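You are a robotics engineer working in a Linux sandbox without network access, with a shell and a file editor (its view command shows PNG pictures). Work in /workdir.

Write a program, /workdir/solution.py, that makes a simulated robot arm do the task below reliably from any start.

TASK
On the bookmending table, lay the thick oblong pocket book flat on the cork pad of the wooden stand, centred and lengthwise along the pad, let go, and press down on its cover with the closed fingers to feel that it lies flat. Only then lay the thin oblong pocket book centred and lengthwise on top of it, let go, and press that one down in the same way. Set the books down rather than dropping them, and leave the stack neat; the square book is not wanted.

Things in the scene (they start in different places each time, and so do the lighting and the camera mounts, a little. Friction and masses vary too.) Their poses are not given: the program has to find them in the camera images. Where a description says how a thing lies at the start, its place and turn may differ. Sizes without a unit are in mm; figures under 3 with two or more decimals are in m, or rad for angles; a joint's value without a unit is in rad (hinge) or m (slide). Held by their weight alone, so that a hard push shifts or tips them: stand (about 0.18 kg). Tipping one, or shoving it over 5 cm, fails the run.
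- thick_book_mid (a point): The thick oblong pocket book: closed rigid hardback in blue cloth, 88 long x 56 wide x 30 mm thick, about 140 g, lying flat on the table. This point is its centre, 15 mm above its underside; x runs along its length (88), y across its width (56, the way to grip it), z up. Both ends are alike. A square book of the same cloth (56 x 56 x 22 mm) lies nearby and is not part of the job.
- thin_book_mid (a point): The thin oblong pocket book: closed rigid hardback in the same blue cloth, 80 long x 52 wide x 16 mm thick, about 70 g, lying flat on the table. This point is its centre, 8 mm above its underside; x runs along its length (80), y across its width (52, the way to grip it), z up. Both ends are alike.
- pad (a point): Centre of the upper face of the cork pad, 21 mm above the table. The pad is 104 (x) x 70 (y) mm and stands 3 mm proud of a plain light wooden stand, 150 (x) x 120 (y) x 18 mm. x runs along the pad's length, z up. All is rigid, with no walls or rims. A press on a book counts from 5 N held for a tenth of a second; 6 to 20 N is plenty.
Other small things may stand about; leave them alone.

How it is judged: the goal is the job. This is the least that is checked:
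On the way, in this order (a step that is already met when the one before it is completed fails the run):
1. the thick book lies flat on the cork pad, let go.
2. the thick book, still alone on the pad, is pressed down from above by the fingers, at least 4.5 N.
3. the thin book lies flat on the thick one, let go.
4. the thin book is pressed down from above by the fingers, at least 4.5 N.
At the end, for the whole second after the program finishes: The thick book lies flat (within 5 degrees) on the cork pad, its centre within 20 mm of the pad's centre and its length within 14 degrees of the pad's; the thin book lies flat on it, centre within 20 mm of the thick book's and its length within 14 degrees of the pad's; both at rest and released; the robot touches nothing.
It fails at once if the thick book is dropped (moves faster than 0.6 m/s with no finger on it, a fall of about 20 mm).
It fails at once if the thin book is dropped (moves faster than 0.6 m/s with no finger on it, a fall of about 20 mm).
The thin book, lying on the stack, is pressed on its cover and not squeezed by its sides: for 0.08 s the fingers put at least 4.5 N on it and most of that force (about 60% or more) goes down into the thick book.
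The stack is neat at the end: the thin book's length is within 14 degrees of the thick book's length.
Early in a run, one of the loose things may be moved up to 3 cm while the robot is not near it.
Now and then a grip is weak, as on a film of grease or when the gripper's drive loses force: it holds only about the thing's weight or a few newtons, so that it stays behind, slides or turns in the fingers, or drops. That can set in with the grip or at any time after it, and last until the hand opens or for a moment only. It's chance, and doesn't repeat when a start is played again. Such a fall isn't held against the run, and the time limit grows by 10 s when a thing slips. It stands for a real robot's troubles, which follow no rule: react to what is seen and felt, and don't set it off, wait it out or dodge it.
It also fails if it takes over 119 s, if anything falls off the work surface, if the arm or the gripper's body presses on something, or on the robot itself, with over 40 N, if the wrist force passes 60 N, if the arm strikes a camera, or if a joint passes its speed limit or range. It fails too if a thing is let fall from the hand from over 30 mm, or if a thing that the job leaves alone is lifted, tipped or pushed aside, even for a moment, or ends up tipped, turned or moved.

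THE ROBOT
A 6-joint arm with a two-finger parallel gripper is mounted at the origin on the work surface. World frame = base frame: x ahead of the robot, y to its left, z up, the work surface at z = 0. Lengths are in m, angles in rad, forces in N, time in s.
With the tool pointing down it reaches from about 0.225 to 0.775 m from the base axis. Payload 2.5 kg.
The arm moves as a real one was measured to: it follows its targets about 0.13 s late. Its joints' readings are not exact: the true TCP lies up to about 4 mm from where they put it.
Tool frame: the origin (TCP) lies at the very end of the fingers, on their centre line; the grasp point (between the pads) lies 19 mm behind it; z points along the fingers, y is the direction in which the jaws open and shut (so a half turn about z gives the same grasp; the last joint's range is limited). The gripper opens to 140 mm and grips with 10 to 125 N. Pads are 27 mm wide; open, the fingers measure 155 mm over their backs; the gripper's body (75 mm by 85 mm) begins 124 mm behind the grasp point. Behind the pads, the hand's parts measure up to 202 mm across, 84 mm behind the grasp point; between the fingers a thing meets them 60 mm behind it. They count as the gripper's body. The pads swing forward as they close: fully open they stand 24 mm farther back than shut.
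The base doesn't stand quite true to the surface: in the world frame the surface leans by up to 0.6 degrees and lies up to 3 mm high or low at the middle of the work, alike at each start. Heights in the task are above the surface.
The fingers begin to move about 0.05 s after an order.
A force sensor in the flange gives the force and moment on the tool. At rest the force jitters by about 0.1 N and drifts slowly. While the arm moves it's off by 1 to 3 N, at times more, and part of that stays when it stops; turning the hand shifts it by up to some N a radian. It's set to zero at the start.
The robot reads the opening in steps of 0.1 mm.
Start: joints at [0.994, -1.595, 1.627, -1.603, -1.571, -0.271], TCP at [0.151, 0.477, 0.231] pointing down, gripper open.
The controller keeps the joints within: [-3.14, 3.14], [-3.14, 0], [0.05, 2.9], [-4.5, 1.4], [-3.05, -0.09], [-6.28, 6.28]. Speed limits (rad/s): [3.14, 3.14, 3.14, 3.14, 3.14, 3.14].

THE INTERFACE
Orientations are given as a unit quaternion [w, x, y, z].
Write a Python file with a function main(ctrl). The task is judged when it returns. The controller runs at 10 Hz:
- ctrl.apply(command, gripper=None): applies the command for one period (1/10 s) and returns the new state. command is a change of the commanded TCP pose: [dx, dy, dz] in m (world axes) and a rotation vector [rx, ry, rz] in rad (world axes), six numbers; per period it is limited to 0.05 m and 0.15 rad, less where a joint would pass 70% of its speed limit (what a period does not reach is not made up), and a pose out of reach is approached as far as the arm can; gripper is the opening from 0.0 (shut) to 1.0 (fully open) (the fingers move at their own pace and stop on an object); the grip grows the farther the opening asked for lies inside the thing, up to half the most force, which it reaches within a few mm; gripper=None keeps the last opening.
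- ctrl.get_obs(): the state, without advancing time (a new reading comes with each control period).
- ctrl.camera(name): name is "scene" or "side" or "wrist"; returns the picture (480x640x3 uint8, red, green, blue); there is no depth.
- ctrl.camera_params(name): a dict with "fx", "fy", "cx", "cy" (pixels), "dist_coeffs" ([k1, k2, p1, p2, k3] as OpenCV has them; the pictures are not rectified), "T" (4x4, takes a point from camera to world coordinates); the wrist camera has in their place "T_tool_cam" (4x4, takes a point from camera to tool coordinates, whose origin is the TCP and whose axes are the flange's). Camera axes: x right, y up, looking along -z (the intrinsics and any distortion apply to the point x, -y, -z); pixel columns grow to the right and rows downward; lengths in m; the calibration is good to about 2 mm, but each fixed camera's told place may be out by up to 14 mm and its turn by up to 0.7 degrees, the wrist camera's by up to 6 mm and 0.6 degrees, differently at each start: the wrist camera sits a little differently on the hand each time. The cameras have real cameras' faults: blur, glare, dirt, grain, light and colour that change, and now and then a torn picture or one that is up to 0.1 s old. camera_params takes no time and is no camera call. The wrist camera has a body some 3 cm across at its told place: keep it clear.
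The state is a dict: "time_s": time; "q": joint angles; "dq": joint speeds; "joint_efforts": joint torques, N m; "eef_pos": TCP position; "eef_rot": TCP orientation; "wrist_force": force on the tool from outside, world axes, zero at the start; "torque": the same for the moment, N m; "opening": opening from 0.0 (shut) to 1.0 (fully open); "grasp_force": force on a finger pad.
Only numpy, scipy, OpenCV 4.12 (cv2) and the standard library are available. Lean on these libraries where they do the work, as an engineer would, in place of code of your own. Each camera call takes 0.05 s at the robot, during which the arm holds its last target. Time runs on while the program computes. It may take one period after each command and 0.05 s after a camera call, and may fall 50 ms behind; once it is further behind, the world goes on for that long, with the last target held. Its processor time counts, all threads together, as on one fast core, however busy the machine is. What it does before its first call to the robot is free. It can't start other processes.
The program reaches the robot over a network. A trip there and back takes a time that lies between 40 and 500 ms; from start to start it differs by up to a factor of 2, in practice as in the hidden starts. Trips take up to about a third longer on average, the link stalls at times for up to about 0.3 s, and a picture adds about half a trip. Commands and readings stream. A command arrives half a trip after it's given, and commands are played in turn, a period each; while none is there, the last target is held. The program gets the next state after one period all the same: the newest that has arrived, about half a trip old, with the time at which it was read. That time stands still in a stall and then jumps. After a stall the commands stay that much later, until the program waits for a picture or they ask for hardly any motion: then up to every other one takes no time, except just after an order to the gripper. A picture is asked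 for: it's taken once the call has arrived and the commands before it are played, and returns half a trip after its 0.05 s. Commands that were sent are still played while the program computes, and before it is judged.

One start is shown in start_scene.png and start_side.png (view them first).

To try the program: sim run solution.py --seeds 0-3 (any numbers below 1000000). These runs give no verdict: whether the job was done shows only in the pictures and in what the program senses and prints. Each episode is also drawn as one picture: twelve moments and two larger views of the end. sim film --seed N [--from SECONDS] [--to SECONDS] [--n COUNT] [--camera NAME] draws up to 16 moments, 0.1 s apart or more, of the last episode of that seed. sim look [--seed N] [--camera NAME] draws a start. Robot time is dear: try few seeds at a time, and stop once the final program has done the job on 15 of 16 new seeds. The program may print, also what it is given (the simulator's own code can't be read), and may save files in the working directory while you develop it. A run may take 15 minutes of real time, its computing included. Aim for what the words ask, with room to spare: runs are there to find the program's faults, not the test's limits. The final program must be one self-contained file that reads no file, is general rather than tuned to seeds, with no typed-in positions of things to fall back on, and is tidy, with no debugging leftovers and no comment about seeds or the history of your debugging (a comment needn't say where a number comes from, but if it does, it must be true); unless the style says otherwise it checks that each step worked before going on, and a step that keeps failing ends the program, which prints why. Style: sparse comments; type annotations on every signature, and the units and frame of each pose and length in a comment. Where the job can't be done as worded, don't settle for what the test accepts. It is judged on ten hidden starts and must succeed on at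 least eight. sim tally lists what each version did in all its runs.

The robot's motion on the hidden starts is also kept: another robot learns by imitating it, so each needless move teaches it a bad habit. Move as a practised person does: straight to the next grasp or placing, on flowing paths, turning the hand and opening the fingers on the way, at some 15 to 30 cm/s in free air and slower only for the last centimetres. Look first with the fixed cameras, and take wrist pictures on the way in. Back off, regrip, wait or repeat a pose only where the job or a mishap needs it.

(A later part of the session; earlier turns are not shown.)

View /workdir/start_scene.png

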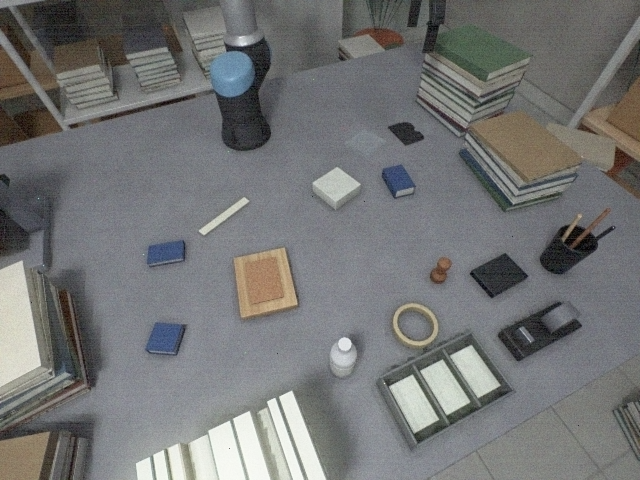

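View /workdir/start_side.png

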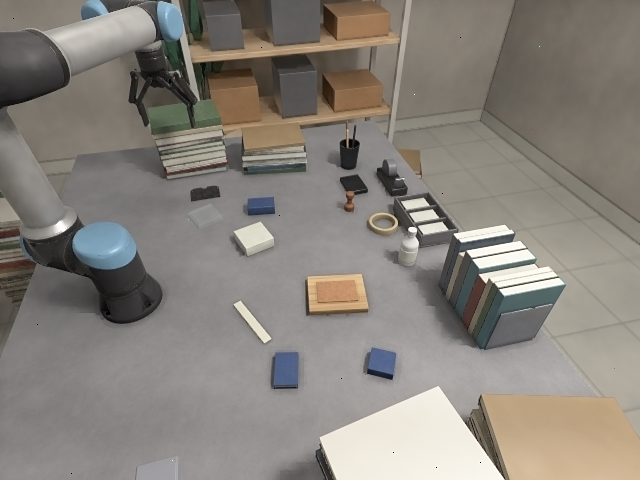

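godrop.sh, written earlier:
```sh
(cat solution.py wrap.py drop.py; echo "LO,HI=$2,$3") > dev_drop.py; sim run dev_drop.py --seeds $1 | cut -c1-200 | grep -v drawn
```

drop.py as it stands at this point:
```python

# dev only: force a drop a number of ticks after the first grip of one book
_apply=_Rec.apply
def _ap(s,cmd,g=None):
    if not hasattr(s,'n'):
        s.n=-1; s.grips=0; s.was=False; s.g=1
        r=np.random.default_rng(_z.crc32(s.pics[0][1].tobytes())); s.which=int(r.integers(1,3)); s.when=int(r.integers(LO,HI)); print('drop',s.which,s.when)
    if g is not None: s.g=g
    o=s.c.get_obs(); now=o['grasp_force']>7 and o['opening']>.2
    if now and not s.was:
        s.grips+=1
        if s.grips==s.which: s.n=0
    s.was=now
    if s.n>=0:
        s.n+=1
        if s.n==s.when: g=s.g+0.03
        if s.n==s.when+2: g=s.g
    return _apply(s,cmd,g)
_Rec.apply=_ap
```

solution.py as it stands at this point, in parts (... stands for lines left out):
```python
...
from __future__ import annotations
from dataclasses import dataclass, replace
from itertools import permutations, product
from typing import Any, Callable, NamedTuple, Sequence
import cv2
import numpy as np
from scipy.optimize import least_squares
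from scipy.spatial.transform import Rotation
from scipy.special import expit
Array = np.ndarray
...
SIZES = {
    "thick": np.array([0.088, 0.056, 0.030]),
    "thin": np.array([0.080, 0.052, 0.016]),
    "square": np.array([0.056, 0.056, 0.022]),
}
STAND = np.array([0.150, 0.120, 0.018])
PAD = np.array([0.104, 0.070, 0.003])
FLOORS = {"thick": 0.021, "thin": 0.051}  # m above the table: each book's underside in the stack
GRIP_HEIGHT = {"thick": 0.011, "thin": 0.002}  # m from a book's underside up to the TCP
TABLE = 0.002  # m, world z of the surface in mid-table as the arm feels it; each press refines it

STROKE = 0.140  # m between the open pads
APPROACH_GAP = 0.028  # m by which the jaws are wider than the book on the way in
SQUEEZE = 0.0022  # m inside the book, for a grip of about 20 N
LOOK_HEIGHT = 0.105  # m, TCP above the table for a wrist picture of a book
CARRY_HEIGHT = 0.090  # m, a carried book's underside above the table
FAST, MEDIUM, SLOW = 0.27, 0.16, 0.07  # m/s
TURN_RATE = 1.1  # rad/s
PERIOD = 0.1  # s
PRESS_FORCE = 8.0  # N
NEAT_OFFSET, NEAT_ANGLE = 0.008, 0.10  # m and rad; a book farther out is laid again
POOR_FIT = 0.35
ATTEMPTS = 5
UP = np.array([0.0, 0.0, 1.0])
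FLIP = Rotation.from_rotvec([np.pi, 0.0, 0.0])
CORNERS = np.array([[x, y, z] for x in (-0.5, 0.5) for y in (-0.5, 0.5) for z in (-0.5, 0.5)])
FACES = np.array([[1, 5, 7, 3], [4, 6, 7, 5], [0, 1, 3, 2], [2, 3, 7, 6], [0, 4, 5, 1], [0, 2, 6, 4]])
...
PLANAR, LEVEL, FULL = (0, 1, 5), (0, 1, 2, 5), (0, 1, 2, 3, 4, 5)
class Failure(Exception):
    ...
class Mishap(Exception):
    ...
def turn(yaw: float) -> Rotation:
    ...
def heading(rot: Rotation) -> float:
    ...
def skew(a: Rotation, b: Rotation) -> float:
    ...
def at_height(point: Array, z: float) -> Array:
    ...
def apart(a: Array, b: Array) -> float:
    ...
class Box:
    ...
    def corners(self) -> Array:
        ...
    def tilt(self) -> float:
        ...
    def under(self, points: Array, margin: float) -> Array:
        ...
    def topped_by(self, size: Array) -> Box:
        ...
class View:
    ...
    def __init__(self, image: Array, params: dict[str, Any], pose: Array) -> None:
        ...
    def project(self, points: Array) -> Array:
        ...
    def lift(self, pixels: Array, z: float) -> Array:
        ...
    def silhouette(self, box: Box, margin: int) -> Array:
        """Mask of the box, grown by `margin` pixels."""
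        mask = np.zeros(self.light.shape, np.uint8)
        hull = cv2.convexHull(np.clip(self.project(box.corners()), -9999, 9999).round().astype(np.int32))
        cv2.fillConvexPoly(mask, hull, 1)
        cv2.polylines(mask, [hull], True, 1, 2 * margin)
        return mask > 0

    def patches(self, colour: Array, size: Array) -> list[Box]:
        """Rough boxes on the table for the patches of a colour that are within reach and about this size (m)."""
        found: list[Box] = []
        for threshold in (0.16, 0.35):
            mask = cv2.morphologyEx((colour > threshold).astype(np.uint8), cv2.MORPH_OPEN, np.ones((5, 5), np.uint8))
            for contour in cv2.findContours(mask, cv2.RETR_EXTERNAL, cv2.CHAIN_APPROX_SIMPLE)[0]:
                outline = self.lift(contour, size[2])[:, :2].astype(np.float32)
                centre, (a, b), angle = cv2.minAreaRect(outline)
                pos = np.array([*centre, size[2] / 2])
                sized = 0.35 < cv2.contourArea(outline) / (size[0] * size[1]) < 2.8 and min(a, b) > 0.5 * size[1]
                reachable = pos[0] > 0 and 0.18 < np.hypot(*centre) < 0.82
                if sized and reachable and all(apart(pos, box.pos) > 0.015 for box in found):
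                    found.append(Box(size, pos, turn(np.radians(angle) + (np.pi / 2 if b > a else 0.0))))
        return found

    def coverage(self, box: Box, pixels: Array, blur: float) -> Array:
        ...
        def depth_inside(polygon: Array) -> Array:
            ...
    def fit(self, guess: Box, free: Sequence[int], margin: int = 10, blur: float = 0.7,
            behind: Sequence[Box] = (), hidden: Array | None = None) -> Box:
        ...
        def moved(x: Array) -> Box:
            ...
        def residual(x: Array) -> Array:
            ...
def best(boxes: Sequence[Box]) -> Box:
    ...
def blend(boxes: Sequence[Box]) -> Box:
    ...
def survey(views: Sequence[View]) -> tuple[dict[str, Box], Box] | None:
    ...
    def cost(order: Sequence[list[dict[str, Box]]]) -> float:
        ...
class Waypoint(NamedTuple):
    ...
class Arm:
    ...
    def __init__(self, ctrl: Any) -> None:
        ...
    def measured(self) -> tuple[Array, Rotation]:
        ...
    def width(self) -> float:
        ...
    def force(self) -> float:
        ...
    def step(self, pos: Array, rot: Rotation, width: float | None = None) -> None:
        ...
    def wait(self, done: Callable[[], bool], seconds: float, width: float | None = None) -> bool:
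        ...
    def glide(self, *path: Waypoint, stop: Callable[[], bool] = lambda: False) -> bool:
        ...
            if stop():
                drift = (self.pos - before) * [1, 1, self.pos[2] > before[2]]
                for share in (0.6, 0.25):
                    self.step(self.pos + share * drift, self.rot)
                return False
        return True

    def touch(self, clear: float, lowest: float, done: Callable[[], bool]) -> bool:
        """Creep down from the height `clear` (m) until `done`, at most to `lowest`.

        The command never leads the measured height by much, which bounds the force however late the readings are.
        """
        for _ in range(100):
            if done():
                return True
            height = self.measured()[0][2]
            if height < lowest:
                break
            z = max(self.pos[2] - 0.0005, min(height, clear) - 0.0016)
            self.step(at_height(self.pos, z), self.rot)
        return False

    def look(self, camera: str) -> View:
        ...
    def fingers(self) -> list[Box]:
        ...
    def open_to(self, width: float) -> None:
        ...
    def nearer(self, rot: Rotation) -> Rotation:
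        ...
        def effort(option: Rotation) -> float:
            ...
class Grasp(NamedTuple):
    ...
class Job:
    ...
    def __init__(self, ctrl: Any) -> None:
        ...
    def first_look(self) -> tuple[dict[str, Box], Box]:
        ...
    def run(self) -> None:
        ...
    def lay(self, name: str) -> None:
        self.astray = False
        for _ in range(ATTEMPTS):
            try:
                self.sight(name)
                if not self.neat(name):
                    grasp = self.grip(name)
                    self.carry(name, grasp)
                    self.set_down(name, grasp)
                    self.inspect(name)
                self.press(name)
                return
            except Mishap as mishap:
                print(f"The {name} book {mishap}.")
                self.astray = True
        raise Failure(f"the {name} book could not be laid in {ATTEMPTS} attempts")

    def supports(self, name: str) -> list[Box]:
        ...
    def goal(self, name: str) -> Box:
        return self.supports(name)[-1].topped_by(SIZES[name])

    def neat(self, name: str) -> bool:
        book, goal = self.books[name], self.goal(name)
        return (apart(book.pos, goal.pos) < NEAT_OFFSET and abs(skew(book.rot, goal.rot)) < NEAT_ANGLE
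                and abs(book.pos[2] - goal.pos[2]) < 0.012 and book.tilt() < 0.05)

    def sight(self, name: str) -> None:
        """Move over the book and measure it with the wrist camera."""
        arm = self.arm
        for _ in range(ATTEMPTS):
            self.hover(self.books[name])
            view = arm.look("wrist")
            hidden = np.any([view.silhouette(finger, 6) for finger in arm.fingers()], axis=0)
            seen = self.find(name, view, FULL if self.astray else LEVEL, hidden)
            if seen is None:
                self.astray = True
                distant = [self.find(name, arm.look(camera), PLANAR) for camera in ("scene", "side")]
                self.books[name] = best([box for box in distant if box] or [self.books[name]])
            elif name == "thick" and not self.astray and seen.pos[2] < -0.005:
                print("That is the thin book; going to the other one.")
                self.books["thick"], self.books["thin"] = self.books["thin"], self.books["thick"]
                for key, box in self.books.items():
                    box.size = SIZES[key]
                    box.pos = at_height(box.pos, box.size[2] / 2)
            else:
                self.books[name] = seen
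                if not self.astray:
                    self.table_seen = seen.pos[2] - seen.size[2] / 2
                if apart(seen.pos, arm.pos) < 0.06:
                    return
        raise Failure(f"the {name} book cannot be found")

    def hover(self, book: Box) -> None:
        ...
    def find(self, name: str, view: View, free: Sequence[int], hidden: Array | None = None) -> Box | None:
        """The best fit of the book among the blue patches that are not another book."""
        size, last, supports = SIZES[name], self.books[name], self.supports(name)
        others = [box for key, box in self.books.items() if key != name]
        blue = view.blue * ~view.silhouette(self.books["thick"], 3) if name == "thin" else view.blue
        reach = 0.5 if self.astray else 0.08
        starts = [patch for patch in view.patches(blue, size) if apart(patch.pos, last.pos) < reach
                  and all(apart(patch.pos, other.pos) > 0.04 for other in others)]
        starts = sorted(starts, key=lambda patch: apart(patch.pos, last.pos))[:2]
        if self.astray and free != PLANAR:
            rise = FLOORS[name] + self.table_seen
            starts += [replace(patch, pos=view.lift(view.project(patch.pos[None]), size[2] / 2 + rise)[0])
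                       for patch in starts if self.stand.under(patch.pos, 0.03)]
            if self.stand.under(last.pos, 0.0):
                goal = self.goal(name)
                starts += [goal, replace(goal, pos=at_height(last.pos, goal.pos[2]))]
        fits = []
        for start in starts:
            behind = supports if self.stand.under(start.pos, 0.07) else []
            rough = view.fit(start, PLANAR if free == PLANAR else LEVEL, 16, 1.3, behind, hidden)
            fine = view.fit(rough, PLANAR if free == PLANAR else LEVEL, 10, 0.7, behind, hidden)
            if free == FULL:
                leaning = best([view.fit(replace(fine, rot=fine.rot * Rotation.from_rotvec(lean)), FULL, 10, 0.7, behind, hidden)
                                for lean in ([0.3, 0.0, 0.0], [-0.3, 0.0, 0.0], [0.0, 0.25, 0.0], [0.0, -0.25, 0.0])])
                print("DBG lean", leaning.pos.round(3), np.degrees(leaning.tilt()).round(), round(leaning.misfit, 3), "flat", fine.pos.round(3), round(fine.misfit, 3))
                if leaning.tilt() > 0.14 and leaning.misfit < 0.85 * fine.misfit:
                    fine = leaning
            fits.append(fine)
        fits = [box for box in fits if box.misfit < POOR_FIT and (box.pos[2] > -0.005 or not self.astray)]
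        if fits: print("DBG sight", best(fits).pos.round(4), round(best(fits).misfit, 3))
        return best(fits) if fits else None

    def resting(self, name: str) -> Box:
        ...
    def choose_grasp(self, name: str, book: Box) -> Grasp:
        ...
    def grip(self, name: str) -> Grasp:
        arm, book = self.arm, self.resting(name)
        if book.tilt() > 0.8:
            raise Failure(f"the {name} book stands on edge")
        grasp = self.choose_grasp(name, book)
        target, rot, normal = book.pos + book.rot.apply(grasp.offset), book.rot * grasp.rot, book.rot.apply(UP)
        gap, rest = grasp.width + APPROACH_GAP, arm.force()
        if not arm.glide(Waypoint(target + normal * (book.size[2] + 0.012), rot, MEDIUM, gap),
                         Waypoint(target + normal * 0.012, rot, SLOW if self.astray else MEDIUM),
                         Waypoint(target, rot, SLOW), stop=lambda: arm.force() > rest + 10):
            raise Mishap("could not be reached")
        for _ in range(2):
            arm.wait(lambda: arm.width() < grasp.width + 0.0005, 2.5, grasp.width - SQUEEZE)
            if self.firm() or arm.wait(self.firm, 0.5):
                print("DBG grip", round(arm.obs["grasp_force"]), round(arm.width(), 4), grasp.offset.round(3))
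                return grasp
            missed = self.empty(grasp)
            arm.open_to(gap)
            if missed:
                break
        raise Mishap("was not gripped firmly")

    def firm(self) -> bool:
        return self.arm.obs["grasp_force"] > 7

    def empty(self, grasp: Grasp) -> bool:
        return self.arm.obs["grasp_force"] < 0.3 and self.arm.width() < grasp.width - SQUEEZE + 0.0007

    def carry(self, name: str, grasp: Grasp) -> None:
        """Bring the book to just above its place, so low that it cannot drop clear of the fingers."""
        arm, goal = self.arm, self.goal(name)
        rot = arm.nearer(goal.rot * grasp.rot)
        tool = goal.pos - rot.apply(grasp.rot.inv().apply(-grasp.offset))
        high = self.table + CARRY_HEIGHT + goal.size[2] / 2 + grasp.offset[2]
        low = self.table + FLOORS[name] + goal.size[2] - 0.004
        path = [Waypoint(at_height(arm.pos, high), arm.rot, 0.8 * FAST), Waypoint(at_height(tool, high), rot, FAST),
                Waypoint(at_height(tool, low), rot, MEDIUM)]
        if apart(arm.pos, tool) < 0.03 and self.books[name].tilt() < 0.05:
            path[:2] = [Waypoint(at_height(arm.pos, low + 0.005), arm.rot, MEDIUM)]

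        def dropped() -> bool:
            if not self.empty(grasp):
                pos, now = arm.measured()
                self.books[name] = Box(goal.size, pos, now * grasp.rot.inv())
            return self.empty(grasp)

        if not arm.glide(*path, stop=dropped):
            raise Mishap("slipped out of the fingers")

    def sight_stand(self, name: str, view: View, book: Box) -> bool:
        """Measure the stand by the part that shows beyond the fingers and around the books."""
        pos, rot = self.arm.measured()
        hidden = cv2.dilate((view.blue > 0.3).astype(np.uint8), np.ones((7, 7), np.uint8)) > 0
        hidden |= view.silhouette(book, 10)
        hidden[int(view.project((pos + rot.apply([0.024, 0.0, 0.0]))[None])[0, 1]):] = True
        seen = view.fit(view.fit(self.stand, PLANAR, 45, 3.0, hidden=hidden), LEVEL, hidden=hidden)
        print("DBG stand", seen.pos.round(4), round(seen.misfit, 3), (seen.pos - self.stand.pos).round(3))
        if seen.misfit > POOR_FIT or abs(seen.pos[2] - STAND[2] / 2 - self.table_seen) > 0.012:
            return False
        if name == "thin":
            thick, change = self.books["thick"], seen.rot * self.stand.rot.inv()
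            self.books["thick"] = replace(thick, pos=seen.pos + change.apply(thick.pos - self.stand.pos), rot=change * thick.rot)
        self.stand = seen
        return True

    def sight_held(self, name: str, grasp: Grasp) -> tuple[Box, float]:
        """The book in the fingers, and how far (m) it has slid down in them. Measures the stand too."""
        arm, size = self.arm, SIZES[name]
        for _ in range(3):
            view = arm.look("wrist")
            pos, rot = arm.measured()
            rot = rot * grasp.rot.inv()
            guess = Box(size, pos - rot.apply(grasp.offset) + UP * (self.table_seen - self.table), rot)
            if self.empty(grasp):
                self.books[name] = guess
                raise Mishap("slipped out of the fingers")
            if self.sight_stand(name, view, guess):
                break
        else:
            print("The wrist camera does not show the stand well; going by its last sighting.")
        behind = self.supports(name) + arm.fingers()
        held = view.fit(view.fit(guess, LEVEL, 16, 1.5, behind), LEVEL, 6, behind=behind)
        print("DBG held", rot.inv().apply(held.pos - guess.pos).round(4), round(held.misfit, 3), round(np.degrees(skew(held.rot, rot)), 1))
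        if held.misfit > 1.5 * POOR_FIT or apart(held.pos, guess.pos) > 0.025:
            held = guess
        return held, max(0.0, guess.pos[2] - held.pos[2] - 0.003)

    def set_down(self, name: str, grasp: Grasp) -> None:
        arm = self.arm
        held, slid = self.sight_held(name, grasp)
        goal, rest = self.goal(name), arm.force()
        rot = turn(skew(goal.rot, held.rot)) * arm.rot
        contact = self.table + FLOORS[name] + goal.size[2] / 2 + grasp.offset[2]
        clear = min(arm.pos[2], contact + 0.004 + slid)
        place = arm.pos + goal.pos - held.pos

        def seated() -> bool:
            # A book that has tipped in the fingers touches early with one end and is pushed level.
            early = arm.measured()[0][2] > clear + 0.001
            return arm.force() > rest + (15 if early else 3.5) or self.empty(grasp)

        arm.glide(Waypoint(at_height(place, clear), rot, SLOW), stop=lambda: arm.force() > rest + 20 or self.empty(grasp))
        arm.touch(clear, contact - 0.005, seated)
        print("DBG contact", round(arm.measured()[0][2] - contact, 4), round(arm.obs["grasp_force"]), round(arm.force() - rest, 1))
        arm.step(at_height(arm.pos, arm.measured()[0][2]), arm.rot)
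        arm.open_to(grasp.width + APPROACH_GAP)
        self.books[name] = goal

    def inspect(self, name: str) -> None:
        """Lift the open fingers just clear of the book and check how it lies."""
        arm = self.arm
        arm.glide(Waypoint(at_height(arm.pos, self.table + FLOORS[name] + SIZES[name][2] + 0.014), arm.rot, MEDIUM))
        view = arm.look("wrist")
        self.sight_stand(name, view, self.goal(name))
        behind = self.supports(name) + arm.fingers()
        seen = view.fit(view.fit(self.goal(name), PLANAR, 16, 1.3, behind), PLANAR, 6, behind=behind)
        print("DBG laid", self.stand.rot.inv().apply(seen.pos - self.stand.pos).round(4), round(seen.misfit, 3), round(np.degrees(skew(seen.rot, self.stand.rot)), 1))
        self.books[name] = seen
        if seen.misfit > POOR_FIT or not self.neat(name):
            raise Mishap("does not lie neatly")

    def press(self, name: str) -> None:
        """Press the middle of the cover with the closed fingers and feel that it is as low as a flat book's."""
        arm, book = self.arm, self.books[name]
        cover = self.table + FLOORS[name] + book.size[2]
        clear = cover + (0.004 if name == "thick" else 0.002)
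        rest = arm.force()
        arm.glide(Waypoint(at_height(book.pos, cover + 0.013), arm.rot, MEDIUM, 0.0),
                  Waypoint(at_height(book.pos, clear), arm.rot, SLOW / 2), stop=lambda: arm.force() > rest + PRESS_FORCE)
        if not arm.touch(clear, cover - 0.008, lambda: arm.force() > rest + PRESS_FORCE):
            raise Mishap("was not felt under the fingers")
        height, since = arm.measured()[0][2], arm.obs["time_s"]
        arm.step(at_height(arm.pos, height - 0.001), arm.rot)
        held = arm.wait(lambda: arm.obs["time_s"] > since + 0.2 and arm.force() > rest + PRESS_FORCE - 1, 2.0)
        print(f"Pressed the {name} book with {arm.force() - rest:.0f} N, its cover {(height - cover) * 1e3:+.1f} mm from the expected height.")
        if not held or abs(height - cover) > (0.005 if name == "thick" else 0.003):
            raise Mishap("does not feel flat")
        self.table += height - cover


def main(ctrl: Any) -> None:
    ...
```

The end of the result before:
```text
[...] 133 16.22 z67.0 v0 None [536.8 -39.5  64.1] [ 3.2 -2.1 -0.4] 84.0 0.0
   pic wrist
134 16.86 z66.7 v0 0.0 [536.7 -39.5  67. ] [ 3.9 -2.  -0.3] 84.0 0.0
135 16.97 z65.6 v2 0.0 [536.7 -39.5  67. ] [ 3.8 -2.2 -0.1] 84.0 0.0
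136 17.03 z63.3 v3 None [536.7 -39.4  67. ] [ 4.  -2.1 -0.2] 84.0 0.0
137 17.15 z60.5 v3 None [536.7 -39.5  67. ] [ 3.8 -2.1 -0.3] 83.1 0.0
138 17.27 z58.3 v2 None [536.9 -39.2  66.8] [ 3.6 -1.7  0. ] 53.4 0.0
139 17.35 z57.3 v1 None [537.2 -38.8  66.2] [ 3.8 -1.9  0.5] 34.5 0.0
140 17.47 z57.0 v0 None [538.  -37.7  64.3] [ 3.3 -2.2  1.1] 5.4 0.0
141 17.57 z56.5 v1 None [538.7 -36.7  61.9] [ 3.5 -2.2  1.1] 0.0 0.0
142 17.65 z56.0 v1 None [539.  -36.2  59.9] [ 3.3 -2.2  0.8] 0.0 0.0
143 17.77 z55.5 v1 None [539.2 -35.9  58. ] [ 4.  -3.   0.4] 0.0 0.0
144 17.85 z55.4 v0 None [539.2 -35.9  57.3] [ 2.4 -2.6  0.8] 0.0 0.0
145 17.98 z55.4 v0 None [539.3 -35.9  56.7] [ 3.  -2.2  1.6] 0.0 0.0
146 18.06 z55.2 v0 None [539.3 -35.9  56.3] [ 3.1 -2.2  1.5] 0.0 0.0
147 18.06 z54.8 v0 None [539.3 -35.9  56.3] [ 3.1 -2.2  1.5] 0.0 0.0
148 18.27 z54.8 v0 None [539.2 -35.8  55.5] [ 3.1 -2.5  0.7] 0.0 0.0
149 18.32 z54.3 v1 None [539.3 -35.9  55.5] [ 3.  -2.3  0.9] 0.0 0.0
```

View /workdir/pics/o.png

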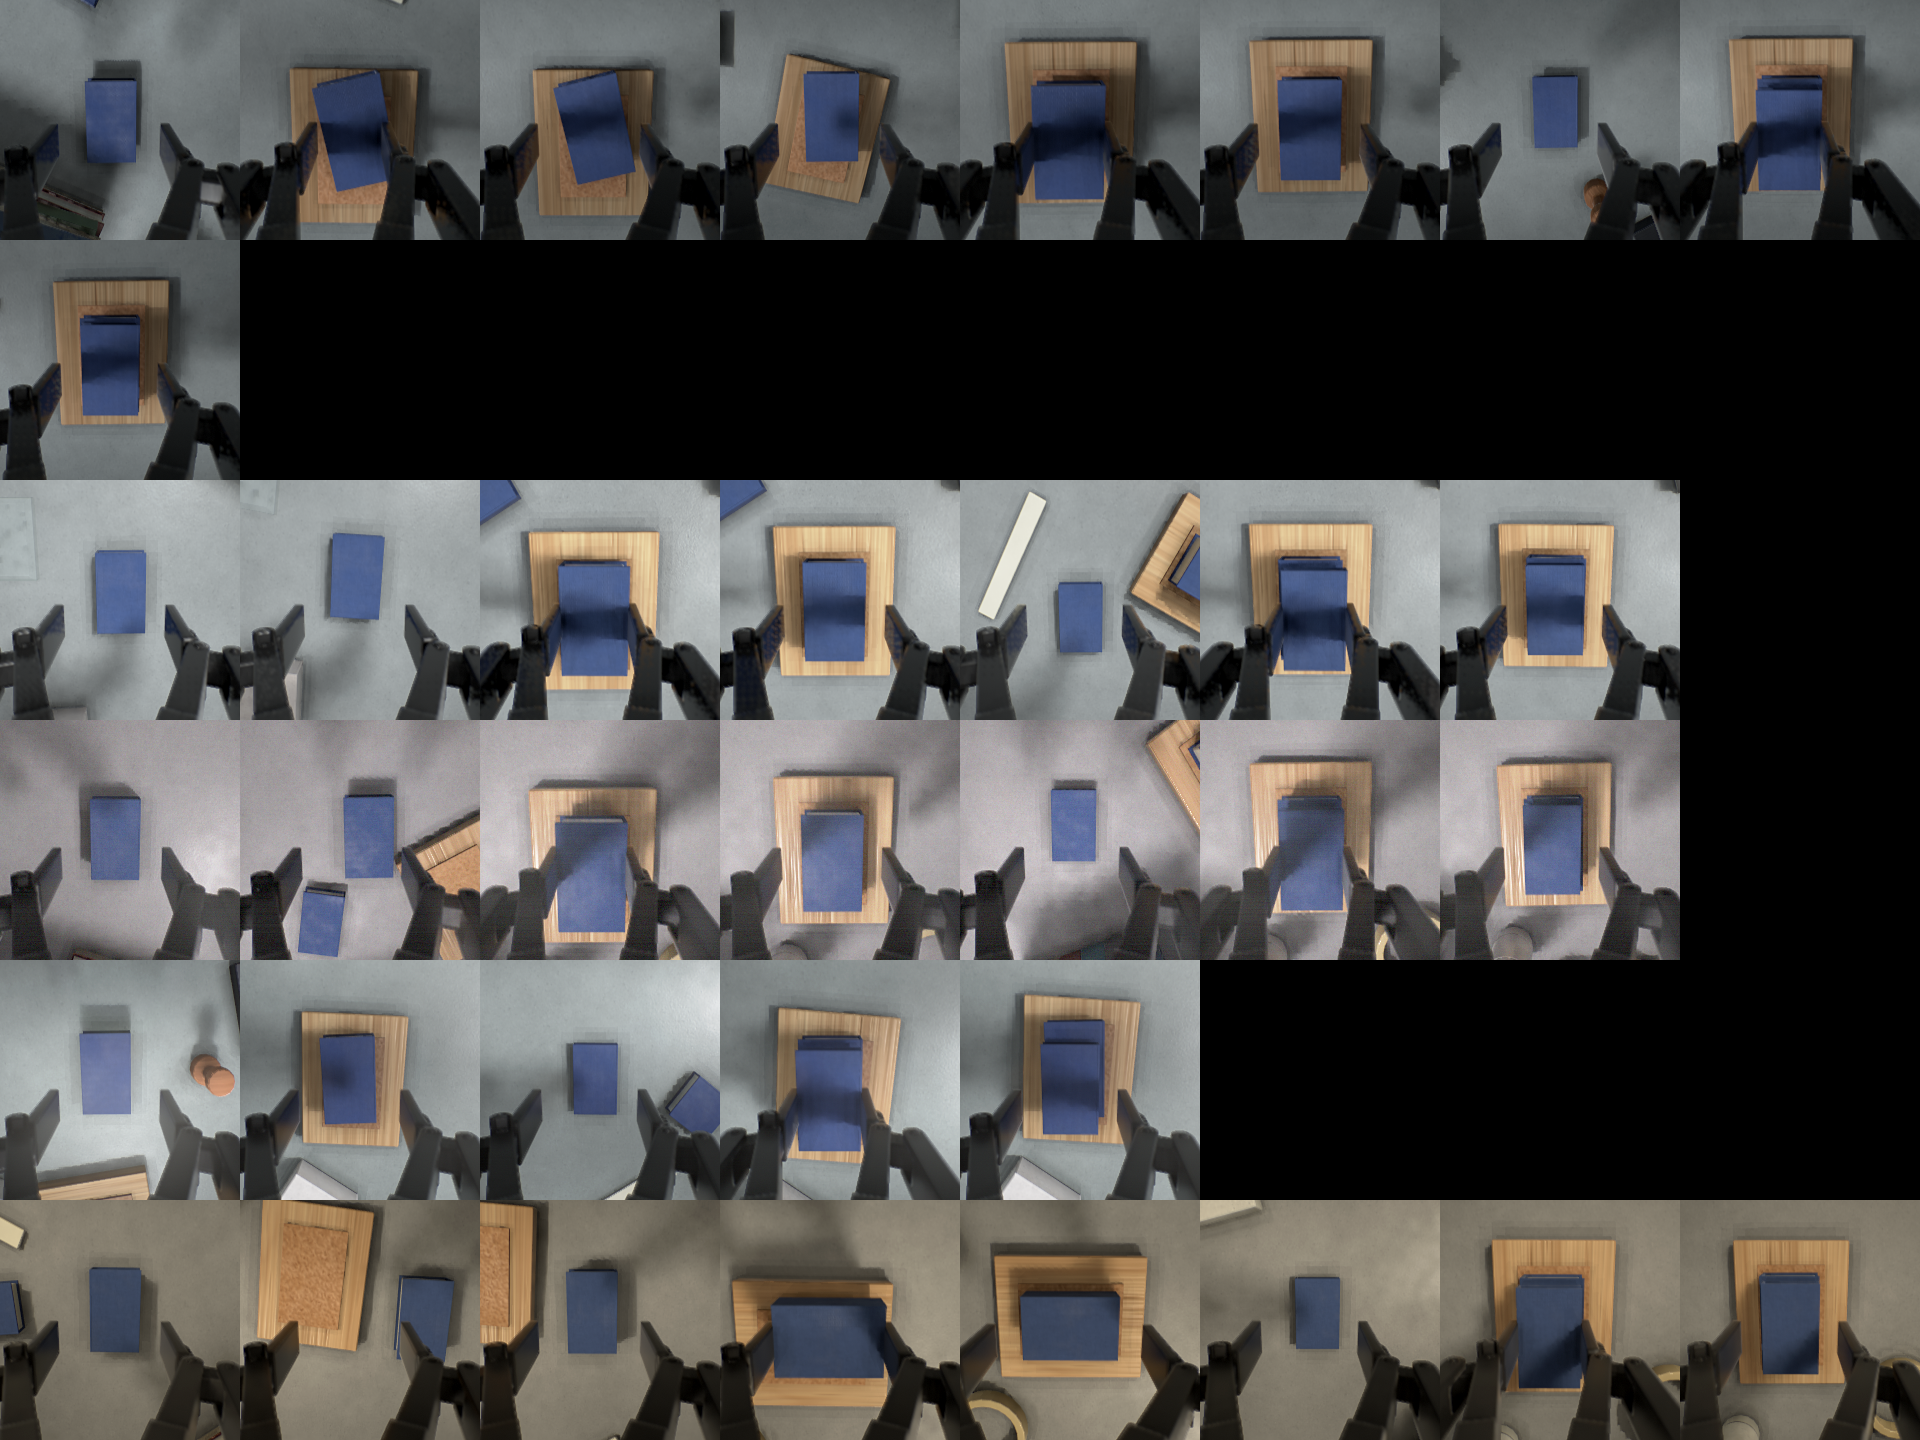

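```bash
cd /workdir; python3 - <<'E'
s=open('solution.py').read()
def rep(a,b):
    global s
    assert s.count(a)==1,a
    s=s.replace(a,b)
def between(a,b,new):
    global s
    i,j=s.index(a),s.index(b); s=s[:i]+new+s[j:]
rep('TABLE = 0.002 ','TABLE = 0.0025 ')
rep('def touch(self, clear: float, lowest: float, done','def touch(self, clear: float, lowest: float, lead: float, done')
rep('The command never leads the measured height by much, which bounds the force however late the readings are.','The command stays within `lead` (m) of the measured height, which bounds the force\n        (about 12 N per mm) however late the readings are.')
rep('min(height, clear) - 0.0016','min(height, clear) - lead')
rep('for _ in range(100):','for _ in range(120):')
rep('''not flat

''','''not flat
        self.slid = False  # whether the grip has sagged since the book was lifted
        self.unloaded = 0.0  # N, the upward force reading of the free hand

''')
rep('''                self.sight(name)
                if not self.neat(name):
''','''                view = self.sight(name)
                if not (self.astray and self.landed_neatly(name, view)):
''')
between('    def neat(','    def sight(','''    def lies_neatly(self, name: str, view: View) -> bool:
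        """Whether a wrist picture from just above shows the book centred and lengthwise in its place."""
        goal, behind = self.goal(name), self.supports(name) + self.arm.fingers()
        seen = view.fit(view.fit(goal, PLANAR, 16, 1.3, behind), PLANAR, 6, behind=behind)
        offset, angle = apart(seen.pos, goal.pos), abs(skew(seen.rot, goal.rot))
        if seen.misfit > POOR_FIT or not view.shows_blue(seen):
            return False
        print(f"The {name} book lies {offset * 1e3:.1f} mm and {np.degrees(angle):.1f} degrees from its place.")
        if offset > NEAT_OFFSET or angle > NEAT_ANGLE:
            return False
        self.books[name] = seen
        return True

    def landed_neatly(self, name: str, view: View) -> bool:
        """After a mishap, measure the stand again if it is in view and see whether the book can stay as it is."""
        book, ahead = self.books[name], self.arm.rot.inv().apply(self.stand.pos - self.arm.pos)[0]
        if apart(book.pos, self.stand.pos) > 0.16 or ahead < -0.03 or not self.sight_stand(name, view, book):
            return False
        goal = self.goal(name)
        return book.tilt() < 0.05 and np.linalg.norm(book.pos - goal.pos) < 0.015 and self.lies_neatly(name, view)

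''')
rep('def sight(self, name: str) -> None:','def sight(self, name: str) -> View:')
rep('''< 0.06:
                    return
''','''< 0.06:
                    return view
''')
rep('''        fits = [box for box in fits if box.misfit < POOR_FIT and (box.pos[2] > -0.005 or not self.astray)]
''','''        fits = [box for box in fits if box.misfit < POOR_FIT and view.shows_blue(box)
                and (-0.005 < box.pos[2] < FLOORS[name] + 0.05 or not self.astray)]
''')
rep('''    def patches(''','''    def shows_blue(self, box: Box) -> bool:
        inside = self.blue[self.silhouette(box, 1)]
        return inside.size > 0 and np.percentile(inside, 70) > 0.08

    def patches(''')
rep('''        gap, rest = grasp.width + APPROACH_GAP, arm.force()
''','''        gap, self.unloaded = grasp.width + APPROACH_GAP, arm.force()
''')
rep('stop=lambda: arm.force() > rest + 10):','stop=lambda: self.load() > 10):')
between('    def empty(','    def carry(','''    def load(self) -> float:
        """How hard the hand presses down, N."""
        return self.arm.force() - self.unloaded

    def empty(self, grasp: Grasp) -> bool:
        """Whether the jaws have closed to the ordered opening. A fingertip that presses down also reads as a grip."""
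        closed = self.arm.width() < grasp.width - SQUEEZE + 0.0004
        return closed and (self.arm.obs["grasp_force"] < 0.3 or self.load() > 4)

''')
between('        def dropped(','    def sight_stand(','''        firmest, self.slid = 0.0, False

        def dropped() -> bool:
            nonlocal firmest
            firmest = max(firmest, arm.obs["grasp_force"])
            self.slid |= arm.obs["grasp_force"] < firmest - 1.2
            if not self.empty(grasp):
                pos, now = arm.measured()
                self.books[name] = Box(goal.size, pos, now * grasp.rot.inv())
            return self.empty(grasp)

        if not arm.glide(*path, stop=dropped):
            raise Mishap("slipped out of the fingers")
        for _ in range(3):
            view = arm.look("wrist")
            if dropped():
                raise Mishap("slipped out of the fingers")
            if self.load() > 5:
                self.slid = True
                arm.glide(Waypoint(arm.pos + UP * 0.008, arm.rot, SLOW))
            elif self.sight_stand(name, view, self.in_hand(name, grasp)):
                break
        return view

    def in_hand(self, name: str, grasp: Grasp) -> Box:
        """Where the wrist camera should see the book if it has not moved in the fingers."""
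        pos, rot = self.arm.measured()
        rot = rot * grasp.rot.inv()
        return Box(SIZES[name], pos - rot.apply(grasp.offset) + UP * (self.table_seen - self.table), rot)

''')
rep('def carry(self, name: str, grasp: Grasp) -> None:','def carry(self, name: str, grasp: Grasp) -> View:')
rep('so low that it cannot drop clear of the fingers."""','so low that it cannot drop clear of the fingers, and look."""')
rep('''                    self.carry(name, grasp)
                    self.set_down(name, grasp)
''','''                    self.set_down(name, grasp, self.carry(name, grasp))
''')
between('    def sight_held(','        def seated(','''    def set_down(self, name: str, grasp: Grasp, view: View) -> None:
        arm, goal, expected = self.arm, self.goal(name), self.in_hand(name, grasp)
        behind = self.supports(name) + arm.fingers()
        held = view.fit(view.fit(expected, LEVEL, 16, 1.5, behind), LEVEL, 6, behind=behind)
        print("DBG held", expected.rot.inv().apply(held.pos - expected.pos).round(4), round(held.misfit, 3), round(np.degrees(skew(held.rot, expected.rot)), 1), self.slid)
        if held.misfit > 1.5 * POOR_FIT or apart(held.pos, expected.pos) > 0.025:
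            held, self.slid = expected, True
        rot, place = turn(skew(goal.rot, held.rot)) * arm.rot, arm.pos + goal.pos - held.pos
        contact = self.table + FLOORS[name] + goal.size[2] / 2 + grasp.offset[2]
        sunk = max(0.0, expected.pos[2] - held.pos[2] - 0.003)
        clear = arm.pos[2] if self.slid else min(arm.pos[2], contact + 0.004 + sunk)
        rest = arm.force()

''')
rep('arm.measured()[0][2] > clear + 0.001','arm.measured()[0][2] > contact + 0.005')
rep('(15 if early else 3.5)','(13 if early else 3.5)')
rep('contact - 0.005, seated','contact - 0.005, 0.0016, seated')
between('        behind = self.supports(name) + arm.fingers()\n        seen = view.fit(view.fit(self.goal','            raise Mishap("does not lie neatly")','''        if not self.lies_neatly(name, view):
''')
rep('(0.004 if name == "thick" else 0.002)','(0.003 if name == "thick" else 0.0015)')
rep('cover - 0.008, lambda','cover - 0.008, 0.0013, lambda')
rep('''        arm.step(at_height(arm.pos, height - 0.001), arm.rot)
''','')
open('solution.py','w').write(s)
s=open('drop.py').read().replace('s.which=int(r.integers(1,3))','s.which=WHICH'); open('drop.py','w').write(s)
E
sed -i 's/LO,HI=$2,$3/LO,HI,WHICH=$2,$3,$4/' godrop.sh; bash godrop.sh 18-23 12 23 2; bash godrop.sh 12-12 18 19 1
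```

```text
seed 18: ran (28.96 s, 0.91 s of it while the program computed)
  peaks (forces smoothed over 0.04 s; joint_speed as a share of its limit): {'wrist_N': 22.25, 'joint_speed': 0.53}
  printed:
    drop 2 20
    DBG sight [ 0.6045 -0.2131  0.0224] 0.023
    DBG grip 14 0.0552 [ 0.     0.    -0.004]
    DBG stand [ 0.4782 -0.044   0.0125] 0.044 [ 0.003 -0.011  0.003]
    DBG held [ 0.0002 -0.0014 -0.0005] 0.102 -0.3 False
    DBG contact -0.001 24 7.4
    DBG stand [ 0.4779 -0.044   0.0128] 0.035 [-0. -0.  0.]
    The thick book lies 1.7 mm and 0.1 degrees from its place.
    Pressed the thick book with 18 N, its cover -0.0 mm from the expected height.
    DBG sight [0.3938 0.2037 0.0133] 0.035
    DBG grip 20 0.0505 [ 0.     0.    -0.006]
    DBG stand [ 0.4784 -0.0442  0.0131] 0.133 [ 0. -0.  0.]
    DBG held [-0.0049 -0.0015 -0.0165] 0.111 -1.1 True
    DBG contact 0.0097 13 14.1
    DBG stand [ 0.4793 -0.0443  0.0132] 0.08 [ 0.001 -0.     0.   ]
    The thin book lies 9.3 mm and 0.6 degrees from its place.
    The thin book does not lie neatly.
    DBG lean [ 0.473 -0.044  0.049] 16.0 0.018 flat [ 0.474 -0.044  0.052] 0.022
    DBG lean [ 0.474 -0.044  0.05 ] 15.0 0.017 flat [ 0.474 -0.043  0.053] 0.022
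    DBG sight [ 0.4735 -0.0438  0.0502] 0.017
    DBG stand [ 0.4784 -0.0438  0.0126] 0.044 [-0.001  0.    -0.001]
    Stopped: there is no room for the fingers beside the thin book.
    rec f59f
seed 19: ran (45.41 s, 1.49 s of it while the program computed)
  peaks (forces smoothed over 0.04 s; joint_speed as a share of its limit): {'wrist_N': 18.41, 'joint_speed': 0.35}
  printed:
    drop 2 17
    DBG sight [0.5267 0.3074 0.0146] 0.02
    DBG grip 22 0.0546 [ 0.     0.    -0.004]
    DBG stand [ 0.5147 -0.0639  0.009 ] 0.043 [-0.025  0.001  0.   ]
    DBG held [0.0006 0.0024 0.0007] 0.154 -0.2 False
    DBG contact 0.002 22 4.3
    DBG stand [ 0.5151 -0.0639  0.0104] 0.034 [0.    0.    0.001]
    The thick book lies 0.3 mm and 0.5 degrees from its place.
    Pressed the thick book with 16 N, its cover +0.2 mm from the expected height.
    DBG sight [ 0.5149 -0.3769  0.0125] 0.014
    DBG grip 21 0.0506 [ 0.     0.    -0.006]
    The thin book slipped out of the fingers.
    DBG lean [ 0.503 -0.152  0.05 ] 19.0 0.021 flat [ 0.498 -0.158  0.018] 0.019
    DBG lean [ 0.523 -0.071  0.075] 3.0 0.036 flat [ 0.523 -0.071  0.073] 0.042
    DBG lean [ 0.509 -0.057  0.027] 41.0 0.1 flat [ 0.502 -0.049 -0.022] 0.099
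    DBG sight [ 0.4979 -0.158   0.0181] 0.019
    DBG lean [ 0.495 -0.16   0.01 ] 6.0 0.04 flat [ 0.496 -0.16   0.011] 0.044
    DBG sight [ 0.4961 -0.1604  0.0105] 0.044
    DBG stand [ 0.5158 -0.0613  0.0058] 0.134 [ 0.001  0.003 -0.005]
    DBG grip 19 0.0784 [ 0.     0.    -0.006]
    The thin book slipped out of the fingers.
    DBG lean [ 0.492 -0.159  0.011] 7.0 0.039 flat [ 0.494 -0.16   0.012] 0.039
    DBG sight [ 0.494  -0.1598  0.0123] 0.039
    DBG stand [ 0.5158 -0.0622  0.0075] 0.071 [-0.    -0.001  0.002]
    DBG grip 19 0.0784 [ 0.     0.    -0.006]
    DBG stand [ 0.5205 -0.0653  0.0099] 0.076 [ 0.005 -0.003  0.002]
    DBG held [-0.0021 -0.0007 -0.0049] 0.101 -0.2 False
    DBG contact 0.0002 19 4.3
    DBG stand [ 0.5204 -0.0652  0.0099] 0.049 [-0.  0. -0.]
    The thin book lies 0.9 mm and 0.3 degrees from its place.
    Pressed the thin book with 16 N, its cover -0.1 mm from the expected height.
    rec a211
seed 20: ran (44.36 s, 1.15 s of it while the program computed)
  peaks (forces smoothed over 0.04 s; joint_speed as a share of its limit): {'wrist_N': 25.84, 'joint_speed': 0.54}
  printed:
    drop 2 21
    DBG sight [ 0.3903 -0.2108  0.0214] 0.03
    DBG grip 23 0.0546 [ 0.     0.    -0.004]
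    DBG stand [0.4145 0.1039 0.0112] 0.088 [-0.021  0.003  0.002]
    DBG held [-0.0003 -0.0003 -0.0079] 0.104 0.1 True
    DBG contact 0.0054 20 14.7
    DBG stand [0.4144 0.1044 0.012 ] 0.107 [-0.     0.     0.001]
    The thick book lies 0.8 mm and 0.1 degrees from its place.
    Pressed the thick book with 21 N, its cover -1.0 mm from the expected height.
    DBG sight [ 0.5877 -0.2753  0.0147] 0.024
    DBG grip 21 0.0506 [ 0.     0.    -0.006]
    The thin book slipped out of the fingers.
    DBG lean [ 0.443 -0.002  0.013] 4.0 0.02 flat [ 0.443 -0.001  0.017] 0.022
    DBG lean [0.422 0.106 0.049] 6.0 0.028 flat [0.419 0.104 0.061] 0.032
    DBG lean [0.422 0.105 0.05 ] 6.0 0.031 flat [0.421 0.106 0.05 ] 0.035
    DBG sight [ 0.4432 -0.0007  0.0175] 0.022
    DBG lean [ 0.442 -0.004  0.012] 1.0 0.021 flat [ 0.442 -0.004  0.013] 0.022
    DBG sight [ 0.4422 -0.0037  0.0128] 0.022
    DBG stand [0.4122 0.1074 0.0066] 0.273 [-0.002  0.003 -0.005]
    DBG grip 16 0.0788 [ 0.     0.    -0.006]
    DBG stand [0.4173 0.1088 0.0116] 0.249 [0.005 0.001 0.005]
    DBG held [-0.0001  0.0021 -0.0044] 0.156 0.9 False
    DBG contact -0.0001 20 9.7
    DBG stand [0.4176 0.1088 0.0112] 0.032 [ 0.  0. -0.]
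    The thin book lies 0.5 mm and 0.3 degrees from its place.
    Pressed the thin book with 21 N, its cover -0.0 mm from the expected height.
    rec 2f9a
seed 21: ran (39.61 s, 0.77 s of it while the program computed)
  peaks (forces smoothed over 0.04 s; joint_speed as a share of its limit): {'wrist_N': 12.71, 'joint_speed': 0.36}
  printed:
    drop 2 20
    DBG sight [ 0.6107 -0.2205  0.0196] 0.019
    DBG grip 23 0.0546 [ 0.     0.    -0.004]
    DBG stand [0.6806 0.0653 0.0093] 0.143 [0.012 0.013 0.   ]
    DBG held [ 0.0006 -0.0009  0.0005] 0.128 0.3 False
    DBG contact -0.0006 23 4.9
    DBG stand [0.6808 0.0644 0.0117] 0.135 [ 0.    -0.001  0.002]
    The thick book lies 1.5 mm and 0.6 degrees from its place.
    Pressed the thick book with 13 N, its cover +0.3 mm from the expected height.
    DBG sight [ 0.5208 -0.3879  0.0174] 0.025
    DBG grip 18 0.0508 [ 0.     0.    -0.006]
    The thin book slipped out of the fingers.
    DBG lean [ 0.643 -0.042  0.018] 3.0 0.02 flat [ 0.644 -0.042  0.017] 0.023
    DBG sight [ 0.6435 -0.0421  0.0166] 0.023
    DBG stand [0.6829 0.0677 0.005 ] 0.164 [ 0.002  0.003 -0.007]
    DBG grip 20 0.0505 [-0.012 -0.    -0.006]
    DBG stand [0.6804 0.0649 0.0114] 0.304 [-0.     0.001 -0.   ]
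    DBG held [ 0.0034  0.0006 -0.0075] 0.173 0.3 False
    DBG contact 0.0 21 5.3
    DBG stand [0.6803 0.0648 0.012 ] 0.155 [-0.    -0.     0.001]
    The thin book lies 0.9 mm and 0.0 degrees from its place.
    Pressed the thin book with 12 N, its cover -0.1 mm from the expected height.
    rec fb28
seed 22: ran (38.14 s, 0.72 s of it while the program computed)
  peaks (forces smoothed over 0.04 s; joint_speed as a share of its limit): {'wrist_N': 16.08, 'joint_speed': 0.34}
  printed:
    drop 2 18
    DBG sight [ 0.4752 -0.2257  0.0157] 0.016
    DBG grip 19 0.0549 [ 0.     0.    -0.004]
    DBG stand [ 0.5649 -0.0321  0.0085] 0.034 [ 0.008 -0.005 -0.001]
    DBG held [-0.0005 -0.0016 -0.0002] 0.109 0.3 False
    DBG contact -0.0003 23 8.0
    DBG stand [ 0.5648 -0.0324  0.0083] 0.027 [-0. -0. -0.]
    The thick book lies 0.5 mm and 0.1 degrees from its place.
    Pressed the thick book with 14 N, its cover +0.1 mm from the expected height.
    DBG sight [0.5001 0.3711 0.0061] 0.026
    DBG grip 19 0.0505 [ 0.     0.    -0.006]
    The thin book slipped out of the fingers.
    DBG lean [0.55  0.063 0.005] 2.0 0.018 flat [0.551 0.063 0.007] 0.02
    DBG sight [0.551  0.0628 0.0072] 0.02
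    DBG stand [ 0.5666 -0.0324  0.0056] 0.081 [ 0.002  0.    -0.003]
    DBG grip 18 0.0784 [ 0.     0.    -0.006]
    DBG stand [ 0.5705 -0.0325  0.0081] 0.034 [ 0.004 -0.     0.003]
    DBG held [-0.001   0.0029 -0.0006] 0.162 0.9 False
    DBG contact 0.001 19 3.5
    DBG stand [ 0.5704 -0.0323  0.0081] 0.024 [-0.  0.  0.]
    The thin book lies 0.4 mm and 0.4 degrees from its place.
    Pressed the thin book with 13 N, its cover +0.1 mm from the expected height.
    rec a35d
seed 23: ran (37.06 s, 0.8 s of it while the program computed)
  peaks (forces smoothed over 0.04 s; joint_speed as a share of its limit): {'wrist_N': 16.74, 'joint_speed': 0.42}
  printed:
    drop 2 19
    DBG sight [ 0.5896 -0.208   0.0232] 0.031
    DBG grip 23 0.0546 [ 0.     0.    -0.004]
    DBG stand [ 0.6252 -0.013   0.0155] 0.202 [0.011 0.003 0.007]
    DBG held [ 0.0002 -0.0011 -0.001 ] 0.085 -0.5 False
    DBG contact -0.0003 23 4.7
    DBG stand [ 0.6249 -0.0126  0.0163] 0.14 [-0.     0.     0.001]
    The thick book lies 0.9 mm and 0.4 degrees from its place.
    Pressed the thick book with 13 N, its cover +0.4 mm from the expected height.
    DBG sight [0.4421 0.2664 0.0127] 0.013
    DBG grip 19 0.0505 [ 0.     0.    -0.006]
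    The thin book slipped out of the fingers.
    DBG lean [ 0.617 -0.001  0.067] 1.0 0.023 flat [ 0.617 -0.     0.066] 0.023
    DBG lean [ 0.617 -0.001  0.067] 2.0 0.023 flat [ 0.617 -0.     0.066] 0.022
    DBG sight [ 6.169e-01 -4.000e-04  6.630e-02] 0.022
    DBG stand [ 0.6261 -0.0132  0.0154] 0.198 [ 0.001 -0.001 -0.001]
    DBG grip 20 0.0506 [ 0.     0.    -0.006]
    DBG stand [ 0.6263 -0.0136  0.0156] 0.207 [ 0. -0.  0.]
    DBG held [ 0.0008  0.0011 -0.001 ] 0.09 -0.6 False
    DBG contact 0.0003 21 7.3
    DBG stand [ 0.6276 -0.0137  0.0158] 0.174 [ 0.001 -0.     0.   ]
    The thin book lies 0.7 mm and 0.3 degrees from its place.
    Pressed the thin book with 13 N, its cover +0.0 mm from the expected height.
    rec 116c
6 run
seed 12: ran (39.95 s, 0.93 s of it while the program computed)
  peaks (forces smoothed over 0.04 s; joint_speed as a share of its limit): {'wrist_N': 18.17, 'joint_speed': 0.33}
  printed:
    drop 1 18
    DBG sight [ 0.5533 -0.3795  0.0244] 0.067
    DBG grip 23 0.0546 [ 0.     0.    -0.004]
    The thick book slipped out of the fingers.
    DBG lean [ 0.553 -0.377  0.031] 7.0 0.055 flat [ 0.552 -0.38   0.024] 0.059
    DBG lean [ 0.585 -0.546  0.003] 24.0 0.222 flat [ 0.595 -0.585 -0.036] 0.352
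    DBG sight [ 0.5524 -0.3803  0.0241] 0.059
    DBG grip 23 0.0546 [ 0.     0.    -0.004]
    DBG stand [ 0.5017 -0.0905  0.0131] 0.106 [0.023 0.005 0.004]
    DBG held [-0.0001  0.0002 -0.0009] 0.154 -0.2 False
    DBG contact -0.0014 24 6.2
    DBG stand [ 0.5036 -0.0905  0.013 ] 0.071 [ 0.002 -0.    -0.   ]
    The thick book lies 0.1 mm and 0.3 degrees from its place.
    Pressed the thick book with 17 N, its cover +0.3 mm from the expected height.
    DBG sight [0.4824 0.2521 0.0134] 0.017
    DBG grip 12 0.0512 [ 0.     0.    -0.006]
    DBG stand [ 0.5035 -0.091   0.0123] 0.101 [-0.    -0.    -0.001]
    DBG held [-0.0008  0.0004 -0.0018] 0.212 -0.2 False
    DBG contact 0.002 20 5.0
    DBG stand [ 0.5045 -0.0906  0.0126] 0.109 [0.001 0.    0.   ]
    The thin book lies 0.6 mm and 0.3 degrees from its place.
    Pressed the thin book with 17 N, its cover -0.1 mm from the expected height.
    rec b5a0
1 run
```

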